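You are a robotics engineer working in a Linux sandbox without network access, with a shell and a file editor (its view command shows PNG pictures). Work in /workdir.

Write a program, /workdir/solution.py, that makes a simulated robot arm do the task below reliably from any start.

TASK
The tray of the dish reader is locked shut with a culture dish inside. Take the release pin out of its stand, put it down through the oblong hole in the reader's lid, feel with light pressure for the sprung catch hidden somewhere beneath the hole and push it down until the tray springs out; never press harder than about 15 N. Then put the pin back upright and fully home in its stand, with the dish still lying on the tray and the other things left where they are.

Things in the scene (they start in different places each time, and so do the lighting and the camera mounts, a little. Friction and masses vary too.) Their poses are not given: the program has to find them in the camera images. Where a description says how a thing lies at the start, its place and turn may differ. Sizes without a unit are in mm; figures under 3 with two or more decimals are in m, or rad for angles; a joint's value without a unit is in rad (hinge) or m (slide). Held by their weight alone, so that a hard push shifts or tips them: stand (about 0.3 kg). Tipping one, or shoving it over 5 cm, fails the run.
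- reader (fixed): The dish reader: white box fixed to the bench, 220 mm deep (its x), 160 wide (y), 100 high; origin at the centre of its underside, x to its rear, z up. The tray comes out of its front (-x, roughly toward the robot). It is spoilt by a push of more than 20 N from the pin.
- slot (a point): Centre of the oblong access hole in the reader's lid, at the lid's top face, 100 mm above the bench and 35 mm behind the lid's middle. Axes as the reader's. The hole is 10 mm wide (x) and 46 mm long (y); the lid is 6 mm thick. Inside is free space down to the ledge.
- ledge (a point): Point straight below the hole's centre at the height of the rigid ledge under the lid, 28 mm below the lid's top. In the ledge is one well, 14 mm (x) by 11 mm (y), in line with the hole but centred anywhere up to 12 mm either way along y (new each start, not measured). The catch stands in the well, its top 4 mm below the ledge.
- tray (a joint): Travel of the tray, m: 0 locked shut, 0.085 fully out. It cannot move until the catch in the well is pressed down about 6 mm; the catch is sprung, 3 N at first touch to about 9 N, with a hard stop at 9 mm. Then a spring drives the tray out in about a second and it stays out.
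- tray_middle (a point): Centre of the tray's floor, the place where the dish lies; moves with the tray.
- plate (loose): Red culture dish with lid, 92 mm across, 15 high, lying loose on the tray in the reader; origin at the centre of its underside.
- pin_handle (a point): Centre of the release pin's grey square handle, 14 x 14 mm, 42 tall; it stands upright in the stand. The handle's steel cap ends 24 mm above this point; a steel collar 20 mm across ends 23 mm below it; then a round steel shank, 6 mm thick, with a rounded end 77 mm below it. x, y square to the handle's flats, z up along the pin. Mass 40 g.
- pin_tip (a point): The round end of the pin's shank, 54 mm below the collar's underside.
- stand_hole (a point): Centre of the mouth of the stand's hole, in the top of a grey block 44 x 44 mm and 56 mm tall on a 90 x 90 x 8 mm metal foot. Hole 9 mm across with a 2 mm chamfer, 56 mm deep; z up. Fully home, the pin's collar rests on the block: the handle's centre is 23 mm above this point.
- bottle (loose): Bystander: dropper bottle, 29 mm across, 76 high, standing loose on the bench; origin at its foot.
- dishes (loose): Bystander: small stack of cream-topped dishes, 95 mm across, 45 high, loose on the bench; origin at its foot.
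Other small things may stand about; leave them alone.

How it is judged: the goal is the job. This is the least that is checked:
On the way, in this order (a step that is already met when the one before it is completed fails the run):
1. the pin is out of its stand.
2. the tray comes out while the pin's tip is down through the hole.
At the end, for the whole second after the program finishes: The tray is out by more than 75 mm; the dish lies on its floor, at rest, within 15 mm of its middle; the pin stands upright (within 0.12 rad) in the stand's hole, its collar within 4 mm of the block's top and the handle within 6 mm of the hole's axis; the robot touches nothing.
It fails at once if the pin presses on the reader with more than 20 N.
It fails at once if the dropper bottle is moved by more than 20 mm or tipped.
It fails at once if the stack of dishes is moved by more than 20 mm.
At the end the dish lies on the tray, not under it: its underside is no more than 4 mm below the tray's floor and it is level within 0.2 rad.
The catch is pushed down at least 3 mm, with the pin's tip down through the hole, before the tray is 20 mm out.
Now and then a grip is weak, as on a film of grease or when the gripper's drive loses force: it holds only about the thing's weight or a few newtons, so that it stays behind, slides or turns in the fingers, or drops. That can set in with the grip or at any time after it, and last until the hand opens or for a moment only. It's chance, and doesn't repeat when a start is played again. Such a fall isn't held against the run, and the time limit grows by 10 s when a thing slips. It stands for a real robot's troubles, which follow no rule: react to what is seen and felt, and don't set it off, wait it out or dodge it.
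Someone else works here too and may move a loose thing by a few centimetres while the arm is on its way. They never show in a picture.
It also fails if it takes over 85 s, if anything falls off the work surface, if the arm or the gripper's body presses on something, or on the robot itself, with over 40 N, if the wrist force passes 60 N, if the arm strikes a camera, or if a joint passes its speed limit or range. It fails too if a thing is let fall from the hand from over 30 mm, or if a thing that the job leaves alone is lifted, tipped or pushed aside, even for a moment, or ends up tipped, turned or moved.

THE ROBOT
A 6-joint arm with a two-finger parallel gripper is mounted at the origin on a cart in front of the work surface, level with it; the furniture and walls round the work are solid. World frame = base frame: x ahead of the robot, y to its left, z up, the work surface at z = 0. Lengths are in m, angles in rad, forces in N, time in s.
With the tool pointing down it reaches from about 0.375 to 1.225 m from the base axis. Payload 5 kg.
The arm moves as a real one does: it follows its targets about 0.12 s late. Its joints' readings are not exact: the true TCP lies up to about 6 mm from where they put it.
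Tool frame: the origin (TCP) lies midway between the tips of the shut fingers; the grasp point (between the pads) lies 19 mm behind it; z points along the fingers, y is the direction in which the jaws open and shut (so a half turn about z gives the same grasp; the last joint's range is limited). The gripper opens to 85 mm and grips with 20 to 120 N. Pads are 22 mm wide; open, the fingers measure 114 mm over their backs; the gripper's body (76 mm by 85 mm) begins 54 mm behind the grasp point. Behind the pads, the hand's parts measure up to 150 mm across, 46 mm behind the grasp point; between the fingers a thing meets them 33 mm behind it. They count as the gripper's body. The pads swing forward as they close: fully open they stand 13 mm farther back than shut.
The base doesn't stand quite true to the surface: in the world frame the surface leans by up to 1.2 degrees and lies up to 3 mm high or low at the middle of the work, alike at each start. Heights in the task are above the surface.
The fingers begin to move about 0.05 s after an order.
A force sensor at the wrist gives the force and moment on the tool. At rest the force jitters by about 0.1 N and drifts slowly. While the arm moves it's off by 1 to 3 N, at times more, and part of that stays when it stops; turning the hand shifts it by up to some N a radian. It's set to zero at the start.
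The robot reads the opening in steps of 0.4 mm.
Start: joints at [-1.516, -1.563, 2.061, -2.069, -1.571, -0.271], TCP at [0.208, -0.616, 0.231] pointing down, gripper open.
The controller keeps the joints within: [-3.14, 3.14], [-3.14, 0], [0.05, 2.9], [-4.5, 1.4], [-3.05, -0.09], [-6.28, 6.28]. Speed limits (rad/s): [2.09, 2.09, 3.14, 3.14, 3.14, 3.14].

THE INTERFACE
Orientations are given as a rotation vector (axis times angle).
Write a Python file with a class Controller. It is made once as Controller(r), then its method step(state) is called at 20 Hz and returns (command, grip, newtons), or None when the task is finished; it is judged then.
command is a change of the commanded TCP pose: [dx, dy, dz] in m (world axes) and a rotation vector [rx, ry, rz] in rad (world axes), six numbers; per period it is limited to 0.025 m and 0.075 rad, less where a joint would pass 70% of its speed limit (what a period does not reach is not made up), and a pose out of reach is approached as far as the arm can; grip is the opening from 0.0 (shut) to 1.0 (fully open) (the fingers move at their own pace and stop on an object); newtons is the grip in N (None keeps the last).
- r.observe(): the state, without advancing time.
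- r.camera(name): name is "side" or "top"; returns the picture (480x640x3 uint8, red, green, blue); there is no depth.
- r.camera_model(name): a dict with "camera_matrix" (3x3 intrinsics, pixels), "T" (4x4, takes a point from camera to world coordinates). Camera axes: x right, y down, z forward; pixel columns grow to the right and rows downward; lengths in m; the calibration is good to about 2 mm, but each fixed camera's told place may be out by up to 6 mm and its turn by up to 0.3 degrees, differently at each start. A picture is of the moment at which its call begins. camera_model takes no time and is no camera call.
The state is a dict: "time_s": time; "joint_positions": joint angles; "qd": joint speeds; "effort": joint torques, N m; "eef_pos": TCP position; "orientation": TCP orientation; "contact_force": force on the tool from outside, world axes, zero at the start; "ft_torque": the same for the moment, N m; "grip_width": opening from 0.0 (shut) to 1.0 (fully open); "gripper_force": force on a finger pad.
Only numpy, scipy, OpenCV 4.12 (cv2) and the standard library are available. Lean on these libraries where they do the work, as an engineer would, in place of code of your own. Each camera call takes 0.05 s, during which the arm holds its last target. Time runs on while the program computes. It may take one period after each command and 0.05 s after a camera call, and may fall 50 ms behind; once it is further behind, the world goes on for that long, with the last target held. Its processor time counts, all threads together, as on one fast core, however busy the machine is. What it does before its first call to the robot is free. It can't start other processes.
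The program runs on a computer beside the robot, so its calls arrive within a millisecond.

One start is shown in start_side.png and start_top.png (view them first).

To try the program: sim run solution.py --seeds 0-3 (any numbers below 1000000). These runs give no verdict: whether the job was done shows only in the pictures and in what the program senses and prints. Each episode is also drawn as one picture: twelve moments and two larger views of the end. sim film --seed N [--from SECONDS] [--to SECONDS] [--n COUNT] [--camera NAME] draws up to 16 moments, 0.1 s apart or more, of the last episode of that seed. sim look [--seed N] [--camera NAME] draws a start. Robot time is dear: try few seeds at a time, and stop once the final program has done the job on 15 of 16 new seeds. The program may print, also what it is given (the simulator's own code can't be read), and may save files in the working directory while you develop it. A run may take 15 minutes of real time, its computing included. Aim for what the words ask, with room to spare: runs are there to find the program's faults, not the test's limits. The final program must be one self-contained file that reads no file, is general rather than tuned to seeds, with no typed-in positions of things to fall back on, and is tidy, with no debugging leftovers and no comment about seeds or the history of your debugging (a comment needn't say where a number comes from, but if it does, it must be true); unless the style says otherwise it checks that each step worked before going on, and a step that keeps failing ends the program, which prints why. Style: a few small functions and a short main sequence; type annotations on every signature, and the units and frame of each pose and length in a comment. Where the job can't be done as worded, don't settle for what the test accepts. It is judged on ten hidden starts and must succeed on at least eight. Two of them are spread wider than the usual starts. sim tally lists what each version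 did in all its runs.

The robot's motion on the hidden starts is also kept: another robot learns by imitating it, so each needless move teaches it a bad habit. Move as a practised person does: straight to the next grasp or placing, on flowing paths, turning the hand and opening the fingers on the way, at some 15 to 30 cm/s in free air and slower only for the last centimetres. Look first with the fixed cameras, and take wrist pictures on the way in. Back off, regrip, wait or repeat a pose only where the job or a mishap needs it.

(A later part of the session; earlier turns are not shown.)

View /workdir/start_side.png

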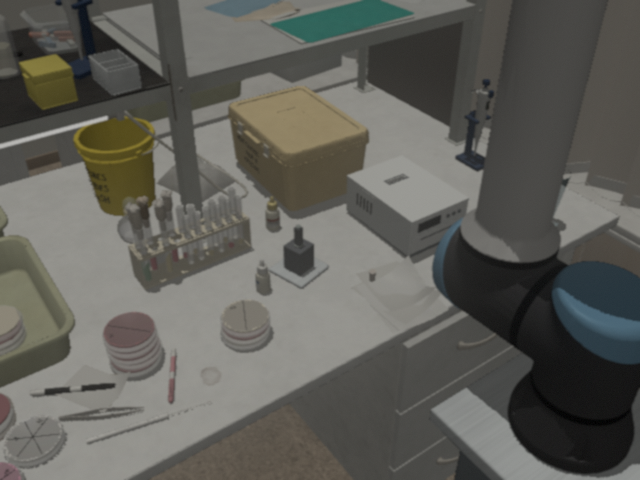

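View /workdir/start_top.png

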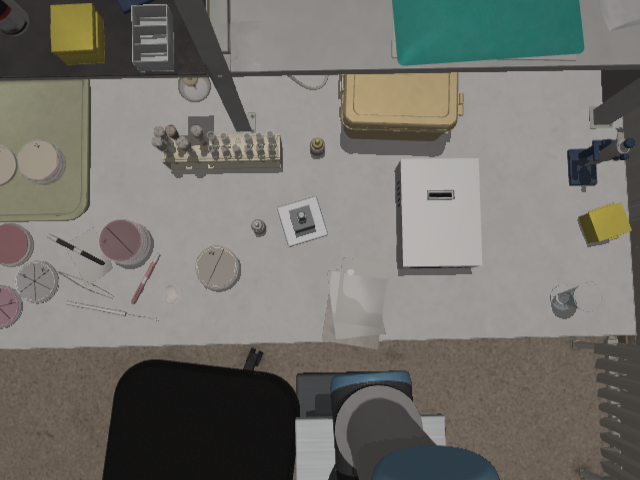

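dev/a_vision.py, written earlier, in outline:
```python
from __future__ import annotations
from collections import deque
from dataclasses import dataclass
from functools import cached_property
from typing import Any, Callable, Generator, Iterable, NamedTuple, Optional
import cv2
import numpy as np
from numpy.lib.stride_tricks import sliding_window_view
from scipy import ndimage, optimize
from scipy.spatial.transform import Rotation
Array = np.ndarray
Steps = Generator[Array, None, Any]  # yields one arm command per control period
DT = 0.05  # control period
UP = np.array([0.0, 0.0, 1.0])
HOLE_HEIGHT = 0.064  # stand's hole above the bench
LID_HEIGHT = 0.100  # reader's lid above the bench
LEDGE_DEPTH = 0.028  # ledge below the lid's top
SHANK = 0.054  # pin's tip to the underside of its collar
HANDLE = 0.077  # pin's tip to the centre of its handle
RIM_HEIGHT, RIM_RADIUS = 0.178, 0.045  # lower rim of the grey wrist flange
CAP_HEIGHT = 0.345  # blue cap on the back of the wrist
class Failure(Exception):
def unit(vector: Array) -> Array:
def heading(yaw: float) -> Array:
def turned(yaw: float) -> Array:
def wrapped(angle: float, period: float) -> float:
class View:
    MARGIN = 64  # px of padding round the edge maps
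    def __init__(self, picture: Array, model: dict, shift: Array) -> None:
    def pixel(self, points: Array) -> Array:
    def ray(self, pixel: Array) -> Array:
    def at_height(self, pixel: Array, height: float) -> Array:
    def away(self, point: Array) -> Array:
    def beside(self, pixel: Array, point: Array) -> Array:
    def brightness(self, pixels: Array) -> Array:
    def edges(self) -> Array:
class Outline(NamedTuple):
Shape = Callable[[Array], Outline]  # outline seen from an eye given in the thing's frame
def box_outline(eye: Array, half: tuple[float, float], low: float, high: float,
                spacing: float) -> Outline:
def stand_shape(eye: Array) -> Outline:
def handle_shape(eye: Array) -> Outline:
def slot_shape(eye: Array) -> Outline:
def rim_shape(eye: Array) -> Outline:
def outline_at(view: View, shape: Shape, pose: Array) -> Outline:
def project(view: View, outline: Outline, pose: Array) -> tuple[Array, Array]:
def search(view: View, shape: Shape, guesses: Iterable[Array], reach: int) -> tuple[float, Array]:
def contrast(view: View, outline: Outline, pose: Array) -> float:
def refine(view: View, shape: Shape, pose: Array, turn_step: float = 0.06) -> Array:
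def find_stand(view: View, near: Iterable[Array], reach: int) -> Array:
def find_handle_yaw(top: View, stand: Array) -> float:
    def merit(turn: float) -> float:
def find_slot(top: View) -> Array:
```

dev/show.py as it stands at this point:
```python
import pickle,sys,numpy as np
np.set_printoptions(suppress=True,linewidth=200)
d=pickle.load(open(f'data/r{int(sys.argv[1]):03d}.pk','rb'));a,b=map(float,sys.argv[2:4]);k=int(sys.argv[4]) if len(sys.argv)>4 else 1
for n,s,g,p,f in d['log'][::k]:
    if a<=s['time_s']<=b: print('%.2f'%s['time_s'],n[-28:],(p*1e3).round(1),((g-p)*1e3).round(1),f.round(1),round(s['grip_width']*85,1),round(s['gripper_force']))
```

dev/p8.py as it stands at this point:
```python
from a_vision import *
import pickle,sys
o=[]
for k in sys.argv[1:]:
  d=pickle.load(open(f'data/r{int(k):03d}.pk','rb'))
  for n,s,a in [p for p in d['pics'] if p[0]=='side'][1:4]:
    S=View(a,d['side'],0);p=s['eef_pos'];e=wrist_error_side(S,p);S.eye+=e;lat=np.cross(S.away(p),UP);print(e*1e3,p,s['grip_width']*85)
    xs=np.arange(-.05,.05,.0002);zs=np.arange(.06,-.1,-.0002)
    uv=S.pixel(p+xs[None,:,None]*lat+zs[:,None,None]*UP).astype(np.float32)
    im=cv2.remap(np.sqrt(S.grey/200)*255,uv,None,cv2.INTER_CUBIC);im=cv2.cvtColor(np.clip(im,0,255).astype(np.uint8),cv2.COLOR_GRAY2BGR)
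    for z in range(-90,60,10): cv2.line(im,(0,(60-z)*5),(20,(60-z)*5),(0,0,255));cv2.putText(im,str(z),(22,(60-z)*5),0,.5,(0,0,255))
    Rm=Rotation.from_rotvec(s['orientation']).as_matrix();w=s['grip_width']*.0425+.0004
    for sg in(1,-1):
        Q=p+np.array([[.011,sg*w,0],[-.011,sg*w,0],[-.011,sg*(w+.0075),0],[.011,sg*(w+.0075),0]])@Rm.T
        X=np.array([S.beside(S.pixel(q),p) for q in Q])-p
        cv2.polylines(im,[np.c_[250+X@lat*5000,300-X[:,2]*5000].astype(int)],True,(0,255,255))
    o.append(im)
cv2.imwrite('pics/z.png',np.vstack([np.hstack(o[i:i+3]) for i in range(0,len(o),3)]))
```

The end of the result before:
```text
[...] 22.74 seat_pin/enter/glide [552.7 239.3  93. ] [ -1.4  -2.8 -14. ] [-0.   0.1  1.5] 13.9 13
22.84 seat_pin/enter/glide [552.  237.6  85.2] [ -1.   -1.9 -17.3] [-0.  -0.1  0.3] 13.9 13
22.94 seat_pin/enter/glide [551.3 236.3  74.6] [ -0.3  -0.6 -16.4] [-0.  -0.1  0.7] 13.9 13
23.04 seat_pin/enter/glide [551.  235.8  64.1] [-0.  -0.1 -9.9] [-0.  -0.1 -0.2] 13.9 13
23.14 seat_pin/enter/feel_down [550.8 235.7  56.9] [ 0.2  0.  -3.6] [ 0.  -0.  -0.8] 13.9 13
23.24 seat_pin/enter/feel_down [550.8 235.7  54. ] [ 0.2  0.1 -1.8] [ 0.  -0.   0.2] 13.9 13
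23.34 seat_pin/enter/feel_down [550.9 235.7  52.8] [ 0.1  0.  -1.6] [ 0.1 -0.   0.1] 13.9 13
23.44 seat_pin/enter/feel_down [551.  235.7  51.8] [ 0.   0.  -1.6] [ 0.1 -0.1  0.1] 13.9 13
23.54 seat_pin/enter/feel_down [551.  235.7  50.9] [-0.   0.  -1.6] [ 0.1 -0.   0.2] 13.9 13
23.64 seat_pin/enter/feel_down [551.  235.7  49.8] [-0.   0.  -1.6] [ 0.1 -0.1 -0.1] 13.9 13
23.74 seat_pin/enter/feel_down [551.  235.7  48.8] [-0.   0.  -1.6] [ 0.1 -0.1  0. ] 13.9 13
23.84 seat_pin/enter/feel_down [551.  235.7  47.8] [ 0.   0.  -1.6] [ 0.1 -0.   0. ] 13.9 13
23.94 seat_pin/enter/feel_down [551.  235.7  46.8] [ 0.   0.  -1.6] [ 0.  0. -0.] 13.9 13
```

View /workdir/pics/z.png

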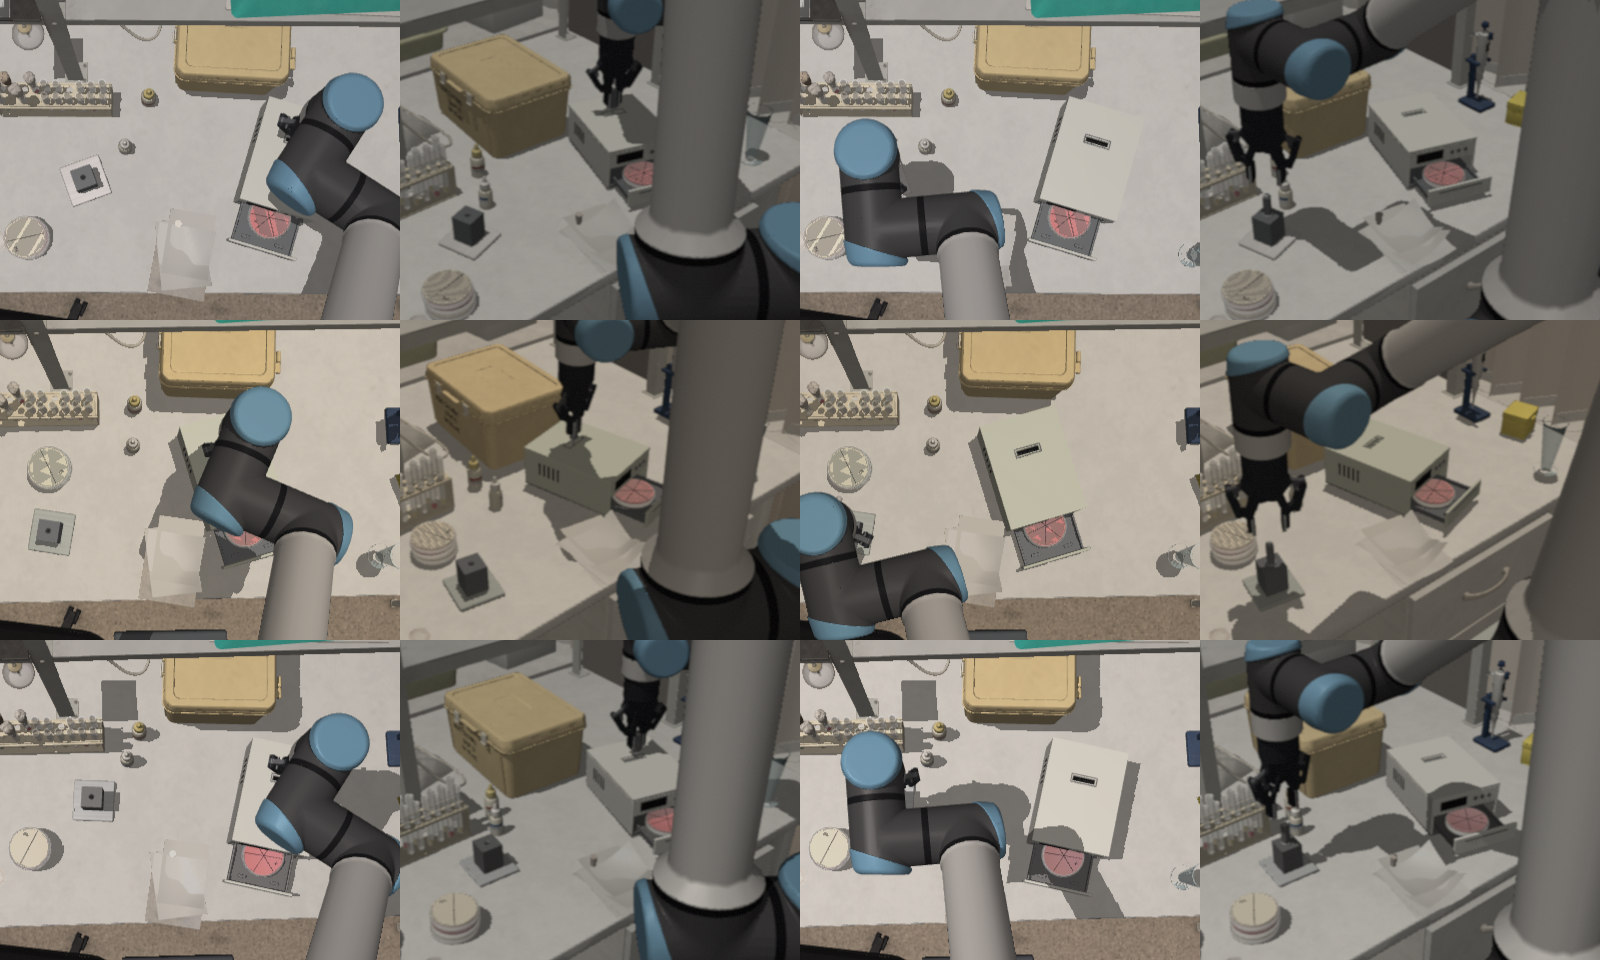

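```bash
cd /workdir; cat > dev/p9.py <<'E'
from a_vision import *
import pickle
o=[]
for k in(1,2,3):
    d=pickle.load(open(f'data/r00{k}.pk','rb'));n,s,a=d['pics'][2]
    T=View(a,d['top'],0);p=s['eef_pos']+UP*.345;R=turned(s['joint_positions'][0])
    g=np.mgrid[.07:-.07:-.00025,.07:-.07:-.00025].transpose(1,2,0)
    im=cv2.remap(a,np.float32(T.pixel(p+g@R[:,:2].T)),None,cv2.INTER_CUBIC)
    e=wrist_error_top(T,s['eef_pos']);c=(280+(R.T@e)[[1,0]]*4000).astype(int);cv2.circle(im,c,176,(255,0,0));cv2.circle(im,c,2,(255,0,0))
    o.append(im[...,::-1])
    L=d['log'];F=np.array([np.linalg.norm(l[1]['contact_force']) for l in L]);print(L[F.argmax()][0],F.max(),s['joint_positions'][0])
cv2.imwrite('pics/z.png',np.hstack(o))
E
python3 dev/p9.py
```

View /workdir/pics/z.png

```text
seat_pin/glide 20.3547800169171 0.10843582670298381
seat_pin/feel_down 16.3246400289726 0.23867368438658434
seat_pin/glide 14.926606120477478 0.05541160511447933
```

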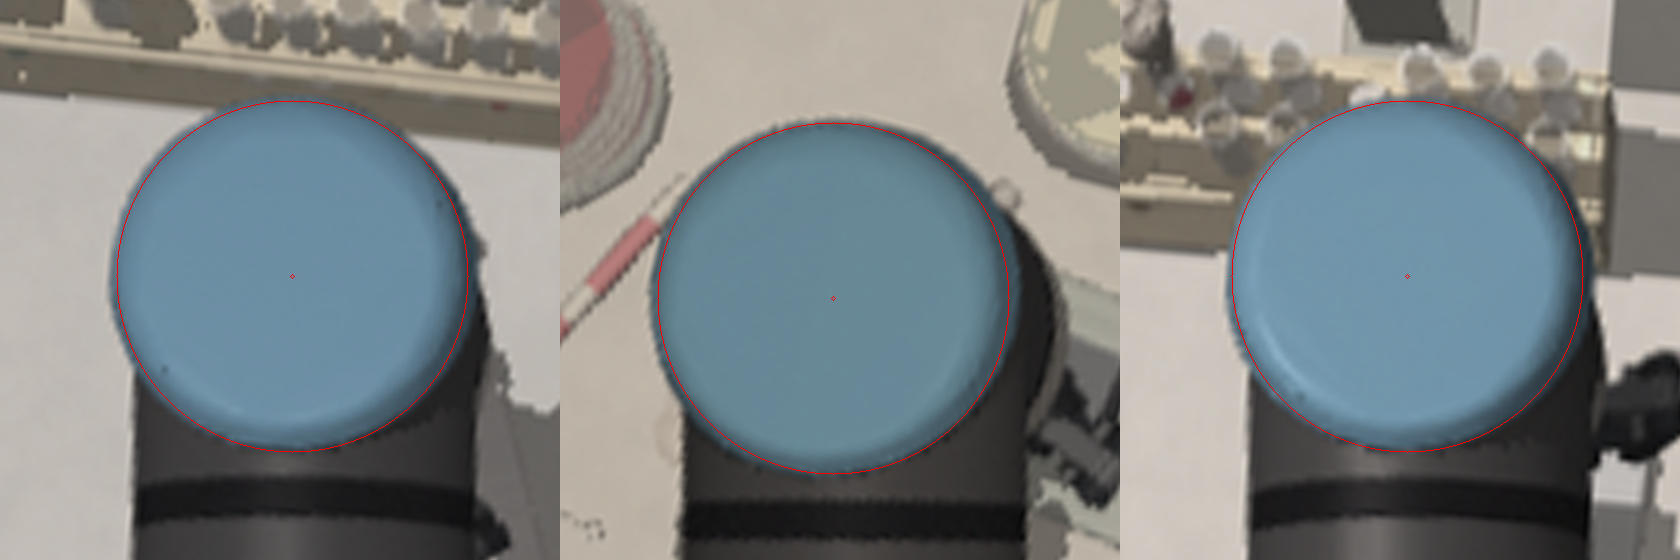

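```bash
cd /workdir; python3 dev/show.py 2 22 26.3 | grep -A45 'seat_pin/glide' | head -50; cat > dev/p10.py <<'E'
from a_vision import *
import pickle
np.set_printoptions(suppress=True,precision=1)
for k,zt in((1,.058),(2,.0589),(3,.0576)):
    d=pickle.load(open(f'data/r00{k}.pk','rb'));P=d['pics']
    T0,S0,T,S=[View(P[i][2],d[P[i][0]],0) for i in range(4)]
    a=find_stand(T0,[P[2][1]['eef_pos']*[1,1,0]+UP*.064],20);b=find_stand(S0,[a[:3]],30)
    pt,ps=T0.pixel(a[:3]),S0.pixel(b[:3])
    et=wrist_error_top(T,P[2][1]['eef_pos']);es=wrist_error_side(S,P[3][1]['eef_pos']);S0.eye+=es
    true=S0.at_height(ps,zt);raw=T0.at_height(pt,zt)
    print('needed top shift',(true-raw)*1e3,'cap gave',et*1e3,'diff',(true-raw-et)*1e3,'side',es*1e3)
E
python3 dev/p10.py
```

```text
23.11 seat_pin/glide [457.8 284.   49. ] [ 0.  -0.  -2.3] [ 0.  -0.  -0.1] 13.2 44
23.16 seat_pin/glide [457.7 284.   48.5] [ 0.1 -0.  -4.5] [ 0.  -0.   0.2] 13.2 44
23.21 seat_pin/glide [457.8 284.   47.7] [ 0.  -0.  -7.5] [ 0.  -0.   0.5] 13.2 44
23.26 seat_pin/glide [457.9 284.1  46.4] [-0.1 -0.1 -9.9] [0.  0.  0.8] 13.2 44
23.31 seat_pin/glide [457.9 284.1  43.9] [ -0.1  -0.1 -11.2] [ 0.  -0.   0.9] 13.2 44
23.36 seat_pin/glide [457.9 284.   40.7] [ -0.1  -0.  -11.7] [ 0.  -0.   0.7] 13.2 44
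23.41 seat_pin/glide [457.9 284.1  37.2] [ -0.1  -0.  -11.9] [ 0.  -0.   0.5] 13.2 44
23.46 seat_pin/glide [457.9 284.   33.6] [ -0.1  -0.  -12. ] [ 0.  -0.   0.3] 13.2 44
23.51 seat_pin/glide [457.8 284.   29.8] [  0.  -0. -12.] [ 0.   0.  -0.4] 13.2 44
23.56 seat_pin/glide [457.8 284.   26.1] [  0.  -0. -12.] [ 0.   0.  -0.3] 13.2 44
23.61 seat_pin/glide [457.8 284.   22.4] [  0.   0. -12.] [-0.  -0.   0.4] 13.2 44
23.66 seat_pin/glide [457.8 284.   18.7] [  0.   0. -11.] [0. 0. 0.] 13.2 44
23.71 seat_pin/glide [457.8 284.   14.9] [ 0.   0.  -8.5] [ 0.  -0.  -0.3] 13.2 44
23.76 seat_pin/feel_down [457.7 284.   11.5] [ 0.1 -0.  -5.6] [ 0.  -0.  -0.4] 13.2 44
23.81 seat_pin/feel_down [457.6 284.    9. ] [ 0.2  0.  -3.5] [ 0.1  0.  -0.6] 13.2 44
23.86 seat_pin/feel_down [457.6 284.    7.2] [ 0.2  0.  -2.3] [ 0.  -0.  -0.4] 13.2 44
23.91 seat_pin/feel_down [457.6 284.    6.2] [ 0.2  0.  -1.8] [ 0.   0.  -0.4] 13.2 44
23.96 seat_pin/feel_down [457.6 284.    5.5] [ 0.2  0.  -1.6] [ 0.   0.  -0.3] 13.2 44
24.01 seat_pin/feel_down [457.7 284.    5. ] [ 0.1  0.  -1.6] [ 0.  0. -0.] 13.2 44
24.06 seat_pin/feel_down [457.7 284.    4.5] [ 0.1 -0.  -1.6] [ 0.   0.  -0.5] 13.2 44
24.11 seat_pin/feel_down [457.7 284.    4. ] [ 0.1 -0.  -0.3] [-0.3 -0.1  2.4] 13.2 45
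24.16 seat_pin/feel_down [458.1 284.1   3.8] [-0.6 -0.2  0.4] [-3.6 -1.  16.1] 13.2 47
24.21 seat_pin/feel_down [458.3 284.1   3.8] [-1.1 -0.3  0.1] [-2.2 -0.5  9.8] 13.2 46
24.26 seat_pin/feel_down [458.  284.1   4. ] [-0.8 -0.2 -0.3] [0.4 0.1 2.2] 13.2 45
24.31 seat_pin/feel_down [457.7 284.    4. ] [-0.5 -0.1 -0.3] [0.2 0.1 1.7] 13.2 45
24.36 seat_pin/feel_down [457.5 283.9   4. ] [-0.3 -0.1 -0.3] [0.5 0.2 2.9] 13.2 45
24.41 seat_pin/feel_down [457.5 284.    3.9] [-0.3 -0.1 -0.2] [0.3 0.1 3.9] 13.2 45
24.46 seat_pin/_rel/release [459.2 283.   69.4] [-0.3 -0.1 -0.2] [-0.   0.   4.5] 13.2 45
24.51 seat_pin/_rel/release [459.2 283.   69.4] [-0.3 -0.1 -0.2] [-0.  -0.   4.3] 13.2 45
24.56 seat_pin/_rel/release [459.1 283.   69.3] [-0.1 -0.  -0.1] [-0.  -0.   0.5] 19.0 0
24.61 seat_pin/_rel/wait [459.  282.9  69.2] [-0. -0. -0.] [ 0.  -0.   0.6] 26.7 0
24.66 seat_pin/_rel/wait [458.9 282.9  69.2] [ 0.  0. -0.] [0.  0.  0.5] 34.0 0
24.71 seat_pin/_rel/wait [458.9 282.9  69.2] [-0. -0. -0.] [0.  0.  0.4] 29.6 0
24.76 seat_pin/_rel/wait [458.9 282.9  69.2] [ 0. -0. -0.] [0.  0.  0.5] 27.0 0
24.81 seat_pin/_rel/wait [458.9 282.9  69.2] [-0. -0. -0.] [0.  0.  0.6] 27.0 0
24.86 seat_pin/_rel/wait [458.9 282.9  69.2] [0. 0. 0.] [ 0.  -0.   0.6] 27.0 0
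24.91 seat_pin/_rel [458.9 282.9  69.2] [ 0.  -0.  -0.5] [-0.  0.  0.] 27.0 0
24.96 seat_pin/_rel [458.9 282.9  69.2] [ 0. -0. -1.] [-0.  -0.   0.2] 27.0 0
25.01 seat_pin/_rel [459.  282.9  69.1] [-0.  -0.  -1.3] [-0.   0.   0.2] 27.0 0
25.06 seat_pin/_rel [459.  282.9  68.8] [-0.  -0.  -1.5] [-0.  0. -0.] 27.0 0
25.11 seat_pin/_rel [459.  282.9  68.3] [-0.   0.  -1.6] [-0.   0.   0.3] 27.0 0
25.16 seat_pin/_rel [458.9 282.9  67.8] [-0.  -0.  -1.6] [-0.   0.   0.2] 27.0 0
25.21 seat_pin/_rel [458.9 283.   67.3] [ 0.  -0.  -1.6] [-0.  -0.   0.5] 27.0 0
25.26 seat_pin/_rel [458.9 282.9  66.8] [ 0.  -0.  -1.6] [-0.   0.   0.2] 27.0 0
25.31 seat_pin/_rel [458.9 282.9  66.3] [-0.  -0.  -1.6] [-0.  -0.   0.3] 27.0 0
25.36 seat_pin/_rel [459.  282.9  65.9] [-0.  -0.  -1.6] [-0.   0.  -0.3] 27.0 0
25.41 seat_pin/_rel [458.9 282.9  65.4] [-0.  -0.  -1.6] [-0. -0.  0.] 27.0 0
25.46 seat_pin/_rel [459.  282.9  64.9] [-0.  -0.  -1.6] [-0.  0. -0.] 27.0 0
25.51 seat_pin/_rel [458.9 283.   64.4] [-0.  -0.  -1.6] [-0.   0.  -0.3] 27.0 0
25.56 seat_pin/_rel [459.  282.9  63.8] [-0.   0.  -1.6] [-0.   0.  -0.4] 27.0 0
needed top shift [-11.5   3.5   0. ] cap gave [-1.1  3.   0. ] diff [-10.4   0.5   0. ] side [-0.6 -1.1  2.9]
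needed top shift [-1.1 -5.2 -0. ] cap gave [ 4.9 -0.4  0. ] diff [-6.1 -4.9 -0. ] side [ 1.3  2.3 -6.3]
needed top shift [-9.   2.4 -0. ] cap gave [-1.   1.9  0. ] diff [-8.1  0.5 -0. ] side [-4.  -6.8 -6.4]
```

```bash
cd /workdir; cat > dev/p8.py <<'E'
from a_vision import *
import pickle,sys
o=[]
for k in sys.argv[1:]:
    d=pickle.load(open(f'data/r{int(k):03d}.pk','rb'))
    n,s,a=[p for p in d['pics'] if p[0]=='side'][2]
    S=View(a,d['side'],0);p=s['eef_pos'];e=wrist_error_side(S,p);S.eye+=e;lat=np.cross(S.away(p),UP);print(e*1e3,p,s['grip_width']*85)
    xs=np.arange(-.08,.1,.0003);zs=np.arange(.39,-.03,-.0003)
    uv=S.pixel(p+xs[None,:,None]*lat+zs[:,None,None]*UP).astype(np.float32)
    im=cv2.remap(np.sqrt(S.rgb/200)*255,uv,None,cv2.INTER_CUBIC).clip(0,255).astype(np.uint8)[...,::-1].copy()
    def dr(Q,c):
        X=np.array([S.beside(S.pixel(q),p) for q in Q])-p
        cv2.polylines(im,[np.c_[(.08+X@lat)/.0003,(.39-X[:,2])/.0003].astype(int)],True,c)
    Rm=Rotation.from_rotvec(s['orientation']).as_matrix();w=s['grip_width']*.0425+.0004
    for sg in(1,-1): dr(p+np.array([[.011,sg*w,-.003],[-.011,sg*w,-.003],[-.011,sg*(w+.0075),-.003],[.011,sg*(w+.0075),-.003]])@Rm.T,(0,255,255))
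    for h in(.178,.345,.315): dr([p+UP*h+.045*heading(t) for t in np.linspace(0,6.28,40)],(0,0,255))
    o.append(im)
cv2.imwrite('pics/z.png',np.hstack(o))
E
python3 dev/p8.py 1 2 3
```

View /workdir/pics/z.png

```text
[-0.88793116 -1.57754294  3.35485857] [0.55034264 0.2356556  0.06861938] 46.02540983606557
[ 1.25274233  2.13233602 -6.71525296] [0.45797476 0.28377635 0.07423945] 46.02540983606557
[-4.29933397 -7.30160496 -6.76133451] [0.58455739 0.20606205 0.06979763] 46.02540983606557
```

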